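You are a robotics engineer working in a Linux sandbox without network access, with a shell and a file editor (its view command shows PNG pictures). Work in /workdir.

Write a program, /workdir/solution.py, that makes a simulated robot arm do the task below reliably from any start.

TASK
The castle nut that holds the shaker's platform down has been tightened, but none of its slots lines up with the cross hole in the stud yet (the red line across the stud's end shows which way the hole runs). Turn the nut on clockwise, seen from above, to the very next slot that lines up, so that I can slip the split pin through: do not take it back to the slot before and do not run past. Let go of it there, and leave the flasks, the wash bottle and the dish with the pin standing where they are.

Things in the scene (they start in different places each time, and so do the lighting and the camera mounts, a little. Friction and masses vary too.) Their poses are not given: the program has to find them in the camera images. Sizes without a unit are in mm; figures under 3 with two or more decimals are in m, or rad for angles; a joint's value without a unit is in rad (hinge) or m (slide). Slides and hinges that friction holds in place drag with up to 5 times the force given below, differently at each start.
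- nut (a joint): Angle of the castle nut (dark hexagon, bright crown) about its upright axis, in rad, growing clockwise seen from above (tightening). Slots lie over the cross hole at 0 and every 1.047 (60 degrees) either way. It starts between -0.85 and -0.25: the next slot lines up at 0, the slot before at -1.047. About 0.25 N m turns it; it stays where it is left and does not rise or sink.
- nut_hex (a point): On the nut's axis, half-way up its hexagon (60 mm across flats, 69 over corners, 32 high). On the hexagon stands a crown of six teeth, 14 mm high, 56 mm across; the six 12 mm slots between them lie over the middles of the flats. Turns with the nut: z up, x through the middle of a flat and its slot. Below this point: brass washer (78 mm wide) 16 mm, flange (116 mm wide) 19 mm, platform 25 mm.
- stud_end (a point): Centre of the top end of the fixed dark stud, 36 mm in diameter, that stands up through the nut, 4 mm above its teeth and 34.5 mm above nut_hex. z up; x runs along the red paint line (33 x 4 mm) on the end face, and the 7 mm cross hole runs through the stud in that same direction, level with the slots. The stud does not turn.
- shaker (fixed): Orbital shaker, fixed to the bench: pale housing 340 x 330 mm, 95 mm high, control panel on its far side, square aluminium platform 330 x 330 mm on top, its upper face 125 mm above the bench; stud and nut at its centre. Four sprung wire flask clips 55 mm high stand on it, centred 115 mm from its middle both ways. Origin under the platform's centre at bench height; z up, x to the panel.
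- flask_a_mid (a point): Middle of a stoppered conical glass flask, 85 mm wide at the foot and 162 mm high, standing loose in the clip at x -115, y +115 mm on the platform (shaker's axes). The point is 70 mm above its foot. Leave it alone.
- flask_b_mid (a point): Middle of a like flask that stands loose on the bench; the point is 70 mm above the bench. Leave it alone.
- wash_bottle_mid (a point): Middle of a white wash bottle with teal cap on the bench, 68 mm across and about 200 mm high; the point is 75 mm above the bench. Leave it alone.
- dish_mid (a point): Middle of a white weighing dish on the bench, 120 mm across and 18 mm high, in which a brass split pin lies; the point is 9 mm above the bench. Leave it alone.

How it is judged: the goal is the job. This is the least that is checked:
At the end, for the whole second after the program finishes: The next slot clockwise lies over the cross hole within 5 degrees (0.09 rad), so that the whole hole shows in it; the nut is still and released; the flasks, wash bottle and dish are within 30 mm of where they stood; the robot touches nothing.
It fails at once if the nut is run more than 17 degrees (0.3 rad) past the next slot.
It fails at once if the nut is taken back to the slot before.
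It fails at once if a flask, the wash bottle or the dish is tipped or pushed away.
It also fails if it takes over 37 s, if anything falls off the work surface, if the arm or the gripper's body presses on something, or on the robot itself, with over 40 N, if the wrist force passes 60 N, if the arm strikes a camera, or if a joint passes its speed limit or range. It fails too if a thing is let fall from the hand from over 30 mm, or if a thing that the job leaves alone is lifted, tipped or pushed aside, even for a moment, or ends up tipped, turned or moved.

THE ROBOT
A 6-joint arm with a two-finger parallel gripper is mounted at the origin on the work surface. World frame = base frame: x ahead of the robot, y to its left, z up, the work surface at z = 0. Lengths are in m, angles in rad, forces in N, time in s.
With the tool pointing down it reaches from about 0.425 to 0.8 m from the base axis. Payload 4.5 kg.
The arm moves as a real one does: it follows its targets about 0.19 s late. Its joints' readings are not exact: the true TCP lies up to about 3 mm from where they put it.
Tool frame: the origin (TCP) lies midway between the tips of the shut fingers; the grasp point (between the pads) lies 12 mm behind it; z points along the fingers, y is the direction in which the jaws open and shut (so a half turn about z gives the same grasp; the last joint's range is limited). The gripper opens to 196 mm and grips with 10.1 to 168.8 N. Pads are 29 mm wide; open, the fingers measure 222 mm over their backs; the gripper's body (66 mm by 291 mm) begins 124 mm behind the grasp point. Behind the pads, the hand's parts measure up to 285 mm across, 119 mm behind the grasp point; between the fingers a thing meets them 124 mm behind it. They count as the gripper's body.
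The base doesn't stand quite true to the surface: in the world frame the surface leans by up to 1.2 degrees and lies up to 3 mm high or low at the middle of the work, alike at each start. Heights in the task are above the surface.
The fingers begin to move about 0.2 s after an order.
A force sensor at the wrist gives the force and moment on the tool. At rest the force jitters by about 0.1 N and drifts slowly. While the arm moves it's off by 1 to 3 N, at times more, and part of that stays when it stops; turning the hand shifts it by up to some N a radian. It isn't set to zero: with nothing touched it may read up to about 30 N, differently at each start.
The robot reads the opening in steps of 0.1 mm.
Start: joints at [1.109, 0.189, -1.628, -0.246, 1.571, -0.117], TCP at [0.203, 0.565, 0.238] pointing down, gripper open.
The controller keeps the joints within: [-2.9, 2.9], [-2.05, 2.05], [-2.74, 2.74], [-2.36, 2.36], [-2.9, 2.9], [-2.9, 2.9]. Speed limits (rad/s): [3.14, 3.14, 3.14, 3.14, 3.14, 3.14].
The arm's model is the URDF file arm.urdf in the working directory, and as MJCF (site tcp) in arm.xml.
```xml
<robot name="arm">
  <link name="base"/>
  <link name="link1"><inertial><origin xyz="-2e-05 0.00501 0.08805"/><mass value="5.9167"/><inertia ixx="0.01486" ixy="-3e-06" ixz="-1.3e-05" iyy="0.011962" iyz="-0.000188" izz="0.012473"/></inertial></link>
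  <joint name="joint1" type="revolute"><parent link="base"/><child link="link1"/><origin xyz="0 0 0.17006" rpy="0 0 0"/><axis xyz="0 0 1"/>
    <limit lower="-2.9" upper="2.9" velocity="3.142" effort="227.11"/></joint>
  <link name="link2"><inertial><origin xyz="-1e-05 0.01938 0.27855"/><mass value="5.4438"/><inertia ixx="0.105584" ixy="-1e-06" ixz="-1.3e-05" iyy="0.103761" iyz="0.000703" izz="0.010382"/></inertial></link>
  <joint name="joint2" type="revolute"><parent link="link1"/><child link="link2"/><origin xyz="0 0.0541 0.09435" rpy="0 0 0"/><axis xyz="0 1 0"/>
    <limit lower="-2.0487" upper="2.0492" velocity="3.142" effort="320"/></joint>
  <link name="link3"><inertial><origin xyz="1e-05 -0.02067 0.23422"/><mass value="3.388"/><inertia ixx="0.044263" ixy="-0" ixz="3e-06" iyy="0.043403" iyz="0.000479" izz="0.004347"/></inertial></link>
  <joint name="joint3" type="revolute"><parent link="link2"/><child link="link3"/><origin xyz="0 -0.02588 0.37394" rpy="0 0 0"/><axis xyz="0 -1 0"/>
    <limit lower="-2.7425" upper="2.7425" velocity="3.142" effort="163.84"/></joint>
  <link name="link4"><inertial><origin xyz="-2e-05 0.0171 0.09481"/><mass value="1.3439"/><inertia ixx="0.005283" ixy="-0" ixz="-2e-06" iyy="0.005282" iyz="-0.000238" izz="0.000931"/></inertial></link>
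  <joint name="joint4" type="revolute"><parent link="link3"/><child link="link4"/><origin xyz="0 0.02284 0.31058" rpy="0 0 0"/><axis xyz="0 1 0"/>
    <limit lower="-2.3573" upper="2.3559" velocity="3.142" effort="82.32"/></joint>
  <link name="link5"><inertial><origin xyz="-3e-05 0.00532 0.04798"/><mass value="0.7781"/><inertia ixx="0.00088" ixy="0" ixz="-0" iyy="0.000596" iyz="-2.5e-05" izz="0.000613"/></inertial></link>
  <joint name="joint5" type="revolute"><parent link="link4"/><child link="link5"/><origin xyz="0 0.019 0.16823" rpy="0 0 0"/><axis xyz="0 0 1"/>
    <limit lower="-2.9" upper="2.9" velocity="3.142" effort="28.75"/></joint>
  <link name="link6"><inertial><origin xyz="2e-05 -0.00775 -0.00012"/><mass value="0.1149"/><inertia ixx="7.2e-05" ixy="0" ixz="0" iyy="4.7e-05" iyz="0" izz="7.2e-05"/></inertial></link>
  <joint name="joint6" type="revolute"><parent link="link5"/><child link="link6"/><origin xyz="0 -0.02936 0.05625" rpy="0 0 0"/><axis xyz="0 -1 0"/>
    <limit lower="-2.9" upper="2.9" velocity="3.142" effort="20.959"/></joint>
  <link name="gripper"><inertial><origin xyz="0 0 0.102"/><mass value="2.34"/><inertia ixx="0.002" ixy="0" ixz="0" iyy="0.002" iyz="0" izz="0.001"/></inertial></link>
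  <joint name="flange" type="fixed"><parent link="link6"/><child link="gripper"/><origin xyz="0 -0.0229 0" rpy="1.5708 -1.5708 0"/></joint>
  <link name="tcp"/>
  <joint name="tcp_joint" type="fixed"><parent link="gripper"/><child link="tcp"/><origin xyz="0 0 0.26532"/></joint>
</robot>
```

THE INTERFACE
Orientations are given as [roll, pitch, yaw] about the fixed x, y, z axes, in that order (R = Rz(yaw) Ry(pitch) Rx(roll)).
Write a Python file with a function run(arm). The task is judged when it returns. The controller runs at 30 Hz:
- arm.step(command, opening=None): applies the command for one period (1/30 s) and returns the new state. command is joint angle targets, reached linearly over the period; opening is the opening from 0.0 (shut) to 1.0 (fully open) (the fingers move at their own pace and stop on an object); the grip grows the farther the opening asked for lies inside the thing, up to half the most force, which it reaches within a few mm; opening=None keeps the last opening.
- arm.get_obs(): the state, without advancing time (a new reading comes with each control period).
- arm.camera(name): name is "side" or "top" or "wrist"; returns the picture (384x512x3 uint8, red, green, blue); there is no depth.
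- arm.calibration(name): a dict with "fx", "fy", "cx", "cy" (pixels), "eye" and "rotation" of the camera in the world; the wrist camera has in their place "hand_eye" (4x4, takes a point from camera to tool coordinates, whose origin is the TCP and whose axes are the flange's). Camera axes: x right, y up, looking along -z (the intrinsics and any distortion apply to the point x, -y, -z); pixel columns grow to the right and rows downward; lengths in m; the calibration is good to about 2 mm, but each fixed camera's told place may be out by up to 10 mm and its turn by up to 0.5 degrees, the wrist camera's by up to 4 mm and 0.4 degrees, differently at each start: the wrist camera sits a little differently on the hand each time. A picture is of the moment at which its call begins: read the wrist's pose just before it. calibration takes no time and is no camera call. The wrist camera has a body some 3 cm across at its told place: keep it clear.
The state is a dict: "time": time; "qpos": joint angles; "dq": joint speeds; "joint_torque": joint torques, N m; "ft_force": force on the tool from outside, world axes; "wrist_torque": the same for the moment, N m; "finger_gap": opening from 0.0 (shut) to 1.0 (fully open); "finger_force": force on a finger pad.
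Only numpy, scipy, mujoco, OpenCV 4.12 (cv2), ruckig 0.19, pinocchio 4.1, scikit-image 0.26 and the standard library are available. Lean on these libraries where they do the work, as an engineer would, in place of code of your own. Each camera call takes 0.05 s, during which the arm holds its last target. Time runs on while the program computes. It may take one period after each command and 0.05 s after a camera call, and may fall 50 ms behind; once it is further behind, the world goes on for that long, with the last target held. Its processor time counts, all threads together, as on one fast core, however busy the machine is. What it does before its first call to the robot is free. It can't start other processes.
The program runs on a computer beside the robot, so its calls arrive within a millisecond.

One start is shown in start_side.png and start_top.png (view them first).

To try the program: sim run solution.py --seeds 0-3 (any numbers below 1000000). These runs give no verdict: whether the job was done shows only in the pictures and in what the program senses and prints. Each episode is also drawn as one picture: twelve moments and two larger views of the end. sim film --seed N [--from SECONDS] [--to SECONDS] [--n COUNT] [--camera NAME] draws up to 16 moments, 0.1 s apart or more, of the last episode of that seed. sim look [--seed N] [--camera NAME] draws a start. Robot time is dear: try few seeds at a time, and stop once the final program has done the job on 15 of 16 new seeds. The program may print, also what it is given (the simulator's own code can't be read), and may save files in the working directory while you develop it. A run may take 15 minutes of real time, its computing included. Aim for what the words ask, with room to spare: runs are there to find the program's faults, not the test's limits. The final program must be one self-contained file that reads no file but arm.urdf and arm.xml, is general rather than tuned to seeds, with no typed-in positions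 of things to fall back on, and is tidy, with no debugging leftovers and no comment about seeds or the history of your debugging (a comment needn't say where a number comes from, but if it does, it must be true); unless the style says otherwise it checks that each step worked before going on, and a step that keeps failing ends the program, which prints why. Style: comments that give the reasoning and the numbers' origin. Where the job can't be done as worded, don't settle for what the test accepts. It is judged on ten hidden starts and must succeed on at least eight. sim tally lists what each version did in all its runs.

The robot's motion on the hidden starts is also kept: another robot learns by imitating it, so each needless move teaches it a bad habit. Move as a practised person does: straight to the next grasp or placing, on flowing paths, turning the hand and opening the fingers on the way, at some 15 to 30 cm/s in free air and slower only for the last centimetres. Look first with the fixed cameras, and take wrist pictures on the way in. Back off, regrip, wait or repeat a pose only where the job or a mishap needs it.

View /workdir/start_side.png

View /workdir/start_top.png

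```bash
cd /workdir; ls -la; cat arm.xml; sim --help; sim run --help; sim look --help; nproc
```

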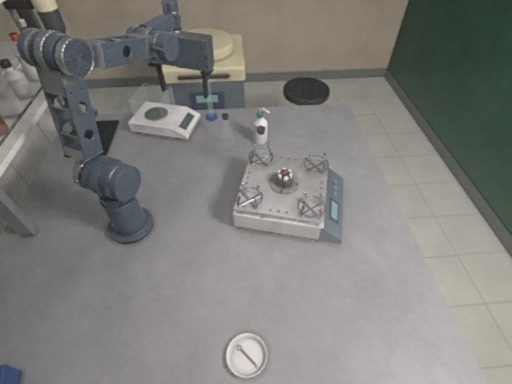

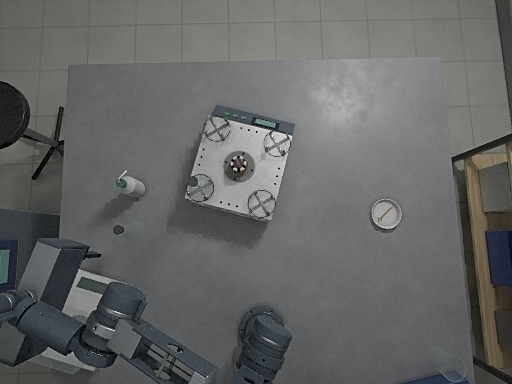

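```text
total 516
drwxr-xr-x  3 agent agent   4096 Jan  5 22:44 .
drwxr-xr-x 23 root  root    4096 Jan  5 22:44 ..
-rw-r--r--  1 agent agent   3059 Jan  1  1970 arm.urdf
-rw-r--r--  1 agent agent   2099 Jan  1  1970 arm.xml
drwxr-xr-x  2 agent agent   4096 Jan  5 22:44 pics
-rw-r--r--  1 agent agent 238546 Jan  1  1970 start_side.png
-rw-r--r--  1 agent agent 262301 Jan  1  1970 start_top.png
<mujoco model="arm">
  <compiler angle="radian" eulerseq="XYZ"/>
  <worldbody>
    <body name="link1" pos="0 0 0.17006" euler="0 0 0">
      <joint name="joint1" axis="0 0 1" range="-2.9 2.9" armature="1.38"/>
      <inertial pos="-2e-05 0.00501 0.08805" mass="5.9167" fullinertia="0.01486 0.011962 0.012473 -3e-06 -1.3e-05 -0.000188"/>
      <body name="link2" pos="0 0.0541 0.09435" euler="0 0 0">
        <joint name="joint2" axis="0 1 0" range="-2.0487 2.0492" armature="2.33"/>
        <inertial pos="-1e-05 0.01938 0.27855" mass="5.4438" fullinertia="0.105584 0.103761 0.010382 -1e-06 -1.3e-05 0.000703"/>
        <body name="link3" pos="0 -0.02588 0.37394" euler="0 0 0">
          <joint name="joint3" axis="0 -1 0" range="-2.7425 2.7425" armature="0.855"/>
          <inertial pos="1e-05 -0.02067 0.23422" mass="3.388" fullinertia="0.044263 0.043403 0.004347 -0 3e-06 0.000479"/>
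          <body name="link4" pos="0 0.02284 0.31058" euler="0 0 0">
            <joint name="joint4" axis="0 1 0" range="-2.3573 2.3559" armature="0.515"/>
            <inertial pos="-2e-05 0.0171 0.09481" mass="1.3439" fullinertia="0.005283 0.005282 0.000931 -0 -2e-06 -0.000238"/>
            <body name="link5" pos="0 0.019 0.16823" euler="0 0 0">
              <joint name="joint5" axis="0 0 1" range="-2.9 2.9" armature="0.165"/>
              <inertial pos="-3e-05 0.00532 0.04798" mass="0.7781" fullinertia="0.00088 0.000596 0.000613 0 -0 -2.5e-05"/>
              <body name="link6" pos="0 -0.02936 0.05625" euler="0 0 0">
                <joint name="joint6" axis="0 -1 0" range="-2.9 2.9" armature="0.117"/>
                <inertial pos="2e-05 -0.00775 -0.00012" mass="0.1149" fullinertia="7.2e-05 4.7e-05 7.2e-05 0 0 0"/>
                <body name="gripper" pos="0 -0.0229 0" euler="1.5708 -1.5708 0">
                  <inertial pos="0 0 0.102" mass="2.34" diaginertia="0.002 0.002 0.001"/>
                  <site name="tcp" pos="0 0 0.26532"/>
                </body>
              </body>
            </body>
          </body>
        </body>
      </body>
    </body>
  </worldbody>
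</mujoco>usage: sim [-h] {run,look,film,tally} ...

positional arguments:
  {run,look,film,tally}

options:
  -h, --help            show this help message and exit
usage: sim run [-h] [--seeds SEEDS] [--film] program

positional arguments:
  program

options:
  -h, --help     show this help message and exit
  --seeds SEEDS
  --film
usage: sim look [-h] [--seed SEED] [--camera CAMERA]

options:
  -h, --help       show this help message and exit
  --seed SEED
  --camera CAMERA
4
```

```bash
cd /workdir; mkdir -p d; cat > probe.py <<'E'
import numpy as np, cv2, pickle, os
def run(arm):
    o=arm.get_obs()
    d={'obs':o}
    for n in ('side','top','wrist'):
        d[n]=arm.camera(n); d['c'+n]=arm.calibration(n)
    k=len([f for f in os.listdir('d') if f.startswith('s')])
    pickle.dump(d,open('d/s_%d_%d.pkl'%(k,int(d['top'].sum())%10000),'wb'))
    print(o); print({n:d['c'+n] for n in ('side','top','wrist')})
E
sim run probe.py --seeds 0-5; ls d pics; sim look --seed 7
```

```text
seed 0: ran (1.45 s)
  peaks (forces smoothed over 0.04 s; joint_speed as a share of its limit): {'wrist_N': 0.03, 'joint_speed': 0.0}
  printed:
    {'time': 0.0, 'qpos': array([ 1.1089813 ,  0.18926971, -1.62872481, -0.24561366,  1.57080484,
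           -0.11706232]), 'dq': array([ 0.00065947, -0.00039294, -0.00146393, -0.00043589, -0.00154838,
           -0.00036397]), 'joint_torque': array([-4.41160243e-01, -3.72756253e+01,  2.92124885e+01, -8.23849189e+00,
           -4.54193508e-02,  1.92344660e-02]), 'ft_force': array([  9.25689986,  18.11713304, -30.36695254]), 'wrist_torque': array([ 0.4510867 , -0.55855587, -0.19495095]), 'finger_force': 0.0, 'finger_gap': 0.9998473282442747}
    {'side': {'fx': 311.35434751973065, 'fy': 311.35434751973065, 'cx': 259.12652191621805, 'cy': 191.76055444843095, 'eye': array([ 0.47175409, -0.76074672,  0.98195552]), 'rotation': array([ 0.72083815,  0.00951942, -0.06278912])}, 'top': {'fx': 326.5628641627008, 'fy': 326.5628641627008, 'cx': 255.43431549985792, 'cy': 191.46095332605768, 'eye': array([ 0.38247867, -0.01780984,  1.28652395]), 'rotation': array([ 0.11335522,  0.0042523 , -1.58098718])}, 'wrist': {'fx': 310.7350364381913, 'fy': 310.7350364381913, 'cx': 262.2152543225197, 'cy': 188.48918538129044, 'hand_eye': array([[ 4.02421498e-04,  9.83397006e-01,  1.81466708e-01,
             6.65105342e-02],
           [ 9.99999800e-01, -3.07141698e-04, -5.53154861e-04,
             2.50494521e-04],
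           [-4.88234841e-04,  1.81466895e-01, -9.83396933e-01,
            -2.45922080e-01],
           [ 0.00000000e+00,  0.00000000e+00,  0.00000000e+00,
             1.00000000e+00]])}}
seed 1: ran (1.45 s)
  peaks (forces smoothed over 0.04 s; joint_speed as a share of its limit): {'wrist_N': 0.03, 'joint_speed': 0.0}
  printed:
    {'time': 0.0, 'qpos': array([ 1.10901034,  0.18929633, -1.62876532, -0.24564257,  1.57081304,
           -0.11698549]), 'dq': array([-2.13148603e-04,  2.22193651e-04, -1.27781639e-03,  3.67762727e-05,
            8.79837602e-04,  7.37072926e-04]), 'joint_torque': array([-4.30723819e-01, -3.73387343e+01,  2.92363081e+01, -8.23134472e+00,
            7.76234082e-03,  4.48008494e-02]), 'ft_force': array([  2.78783311, -17.03960617,  -7.82427018]), 'wrist_torque': array([-0.18635153,  0.06738858, -0.20226803]), 'finger_force': 0.0, 'finger_gap': 0.9998473282442747}
    {'side': {'fx': 311.35434751973065, 'fy': 311.35434751973065, 'cx': 259.12652191621805, 'cy': 191.76055444843095, 'eye': array([ 0.47160193, -0.74692183,  0.99693914]), 'rotation': array([ 0.70726593,  0.03192778, -0.09076834])}, 'top': {'fx': 326.5628641627008, 'fy': 326.5628641627008, 'cx': 255.43431549985792, 'cy': 191.46095332605768, 'eye': array([ 0.36023032, -0.0058339 ,  1.30473202]), 'rotation': array([ 0.12251695,  0.01183488, -1.59078116])}, 'wrist': {'fx': 310.7350364381913, 'fy': 310.7350364381913, 'cx': 262.2152543225197, 'cy': 188.48918538129044, 'hand_eye': array([[ 4.02421498e-04,  9.83397006e-01,  1.81466708e-01,
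             6.65103636e-02],
           [ 9.99999800e-01, -3.07141698e-04, -5.53154861e-04,
             2.52543492e-04],
           [-4.88234841e-04,  1.81466895e-01, -9.83396933e-01,
            -2.45921496e-01],
           [ 0.00000000e+00,  0.00000000e+00,  0.00000000e+00,
             1.00000000e+00]])}}
seed 2: ran (1.45 s)
  peaks (forces smoothed over 0.04 s; joint_speed as a share of its limit): {'wrist_N': 0.03, 'joint_speed': 0.0}
  printed:
    {'time': 0.0, 'qpos': array([ 1.10904944,  0.18929732, -1.62874664, -0.24561637,  1.57078144,
           -0.11696219]), 'dq': array([-0.00037051, -0.00056566,  0.00060219,  0.00054458,  0.0002684 ,
           -0.00129183]), 'joint_torque': array([-4.40987352e-01, -3.73811568e+01,  2.92106078e+01, -8.23945131e+00,
           -4.10524205e-02, -3.46834105e-02]), 'ft_force': array([ -0.68920554,  -6.68388377, -25.99836036]), 'wrist_torque': array([ 0.2231269 ,  0.3564063 , -0.09645962]), 'finger_force': 0.0, 'finger_gap': 0.9998473282442747}
    {'side': {'fx': 311.35434751973065, 'fy': 311.35434751973065, 'cx': 259.12652191621805, 'cy': 191.76055444843095, 'eye': array([ 0.46923726, -0.74065923,  1.01946892]), 'rotation': array([ 6.85524416e-01, -5.80729057e-04, -8.12666176e-02])}, 'top': {'fx': 326.5628641627008, 'fy': 326.5628641627008, 'cx': 255.43431549985792, 'cy': 191.46095332605768, 'eye': array([0.37527678, 0.00915098, 1.31442896]), 'rotation': array([ 0.11971139, -0.01915896, -1.55668287])}, 'wrist': {'fx': 310.7350364381913, 'fy': 310.7350364381913, 'cx': 262.2152543225197, 'cy': 188.48918538129044, 'hand_eye': array([[ 4.02421498e-04,  9.83397006e-01,  1.81466708e-01,
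             6.65129343e-02],
           [ 9.99999800e-01, -3.07141698e-04, -5.53154861e-04,
             2.48269401e-04],
           [-4.88234841e-04,  1.81466895e-01, -9.83396933e-01,
            -2.45917844e-01],
           [ 0.00000000e+00,  0.00000000e+00,  0.00000000e+00,
             1.00000000e+00]])}}
seed 3: ran (1.45 s)
  peaks (forces smoothed over 0.04 s; joint_speed as a share of its limit): {'wrist_N': 0.03, 'joint_speed': 0.0}
  printed:
    {'time': 0.0, 'qpos': array([ 1.10902127,  0.1892921 , -1.62877565, -0.24561967,  1.57085213,
           -0.1170008 ]), 'dq': array([-5.78320103e-04,  6.30234100e-04, -6.21610271e-05,  7.95770187e-04,
           -7.45489312e-04, -9.95497267e-04]), 'joint_torque': array([-4.81267700e-01, -3.74524310e+01,  2.91997655e+01, -8.18545802e+00,
           -1.83420019e-02, -6.91782948e-03]), 'ft_force': array([ 8.48085706, -0.17062357,  0.52534543]), 'wrist_torque': array([-0.00433874, -0.11006432, -0.05555029]), 'finger_force': 0.0, 'finger_gap': 0.9998473282442747}
    {'side': {'fx': 311.35434751973065, 'fy': 311.35434751973065, 'cx': 259.12652191621805, 'cy': 191.76055444843095, 'eye': array([ 0.45124277, -0.73307431,  0.98493419]), 'rotation': array([ 0.70284988,  0.00318827, -0.07593428])}, 'top': {'fx': 326.5628641627008, 'fy': 326.5628641627008, 'cx': 255.43431549985792, 'cy': 191.46095332605768, 'eye': array([ 0.38784045, -0.00739793,  1.31425517]), 'rotation': array([ 0.08857505,  0.0115309 , -1.54741797])}, 'wrist': {'fx': 310.7350364381913, 'fy': 310.7350364381913, 'cx': 262.2152543225197, 'cy': 188.48918538129044, 'hand_eye': array([[ 4.02421498e-04,  9.83397006e-01,  1.81466708e-01,
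             6.65107255e-02],
           [ 9.99999800e-01, -3.07141698e-04, -5.53154861e-04,
             2.49416612e-04],
           [-4.88234841e-04,  1.81466895e-01, -9.83396933e-01,
            -2.45922163e-01],
           [ 0.00000000e+00,  0.00000000e+00,  0.00000000e+00,
             1.00000000e+00]])}}
seed 4: ran (1.45 s)
  peaks (forces smoothed over 0.04 s; joint_speed as a share of its limit): {'wrist_N': 0.03, 'joint_speed': 0.0}
  printed:
    {'time': 0.0, 'qpos': array([ 1.10901719,  0.18929755, -1.62875484, -0.24559638,  1.5708191 ,
           -0.11700278]), 'dq': array([-1.09457476e-04,  2.98561378e-04, -5.59179938e-04, -4.73966051e-04,
           -1.07862303e-03, -6.38022514e-05]), 'joint_torque': array([-4.49380453e-01, -3.74184979e+01,  2.91995499e+01, -8.22036613e+00,
           -8.40926275e-02, -2.63521495e-02]), 'ft_force': array([-20.9521157 ,  -1.62819996,  -6.40908735]), 'wrist_torque': array([ 0.02325235,  0.65499213, -0.23048794]), 'finger_force': 0.0, 'finger_gap': 0.9998473282442747}
    {'side': {'fx': 311.35434751973065, 'fy': 311.35434751973065, 'cx': 259.12652191621805, 'cy': 191.76055444843095, 'eye': array([ 0.48721464, -0.77552768,  1.01124869]), 'rotation': array([ 0.71357351,  0.01303327, -0.01038372])}, 'top': {'fx': 326.5628641627008, 'fy': 326.5628641627008, 'cx': 255.43431549985792, 'cy': 191.46095332605768, 'eye': array([ 0.36212471, -0.01952694,  1.3062704 ]), 'rotation': array([ 0.12509715,  0.02055051, -1.56169266])}, 'wrist': {'fx': 310.7350364381913, 'fy': 310.7350364381913, 'cx': 262.2152543225197, 'cy': 188.48918538129044, 'hand_eye': array([[ 4.02421498e-04,  9.83397006e-01,  1.81466708e-01,
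             6.65096997e-02],
           [ 9.99999800e-01, -3.07141698e-04, -5.53154861e-04,
             2.55053989e-04],
           [-4.88234841e-04,  1.81466895e-01, -9.83396933e-01,
            -2.45921766e-01],
           [ 0.00000000e+00,  0.00000000e+00,  0.00000000e+00,
             1.00000000e+00]])}}
seed 5: ran (1.45 s)
  peaks (forces smoothed over 0.04 s; joint_speed as a share of its limit): {'wrist_N': 0.03, 'joint_speed': 0.0}
  printed:
    {'time': 0.0, 'qpos': array([ 1.10902346,  0.18926676, -1.62876239, -0.24566397,  1.57082462,
           -0.11703927]), 'dq': array([ 0.00037134,  0.0013315 , -0.00081545, -0.00103697, -0.0001073 ,
           -0.00038381]), 'joint_torque': array([-4.44620041e-01, -3.75067038e+01,  2.91513457e+01, -8.19818418e+00,
           -9.70095554e-02,  2.23897234e-02]), 'ft_force': array([  4.28114239, -21.35861807,  -4.12732348]), 'wrist_torque': array([-1.27102862, -0.4278539 ,  0.88816492]), 'finger_force': 0.0, 'finger_gap': 0.9998473282442747}
    {'side': {'fx': 311.35434751973065, 'fy': 311.35434751973065, 'cx': 259.12652191621805, 'cy': 191.76055444843095, 'eye': array([ 0.4525145 , -0.75067077,  1.00479885]), 'rotation': array([ 0.71991971,  0.02766828, -0.09675264])}, 'top': {'fx': 326.5628641627008, 'fy': 326.5628641627008, 'cx': 255.43431549985792, 'cy': 191.46095332605768, 'eye': array([0.3721522 , 0.00476008, 1.29514723]), 'rotation': array([ 0.10999403, -0.01099107, -1.58947165])}, 'wrist': {'fx': 310.7350364381913, 'fy': 310.7350364381913, 'cx': 262.2152543225197, 'cy': 188.48918538129044, 'hand_eye': array([[ 4.02421498e-04,  9.83397006e-01,  1.81466708e-01,
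             6.65129870e-02],
           [ 9.99999800e-01, -3.07141698e-04, -5.53154861e-04,
             2.46666088e-04],
           [-4.88234841e-04,  1.81466895e-01, -9.83396933e-01,
            -2.45918471e-01],
           [ 0.00000000e+00,  0.00000000e+00,  0.00000000e+00,
             1.00000000e+00]])}}
6 run
d:
s_0_2766.pkl
s_0_8417.pkl
s_2_9554.pkl
s_3_9751.pkl
s_4_829.pkl
s_5_7265.pkl

pics:
picture: /workdir/pics/look_1.png
```

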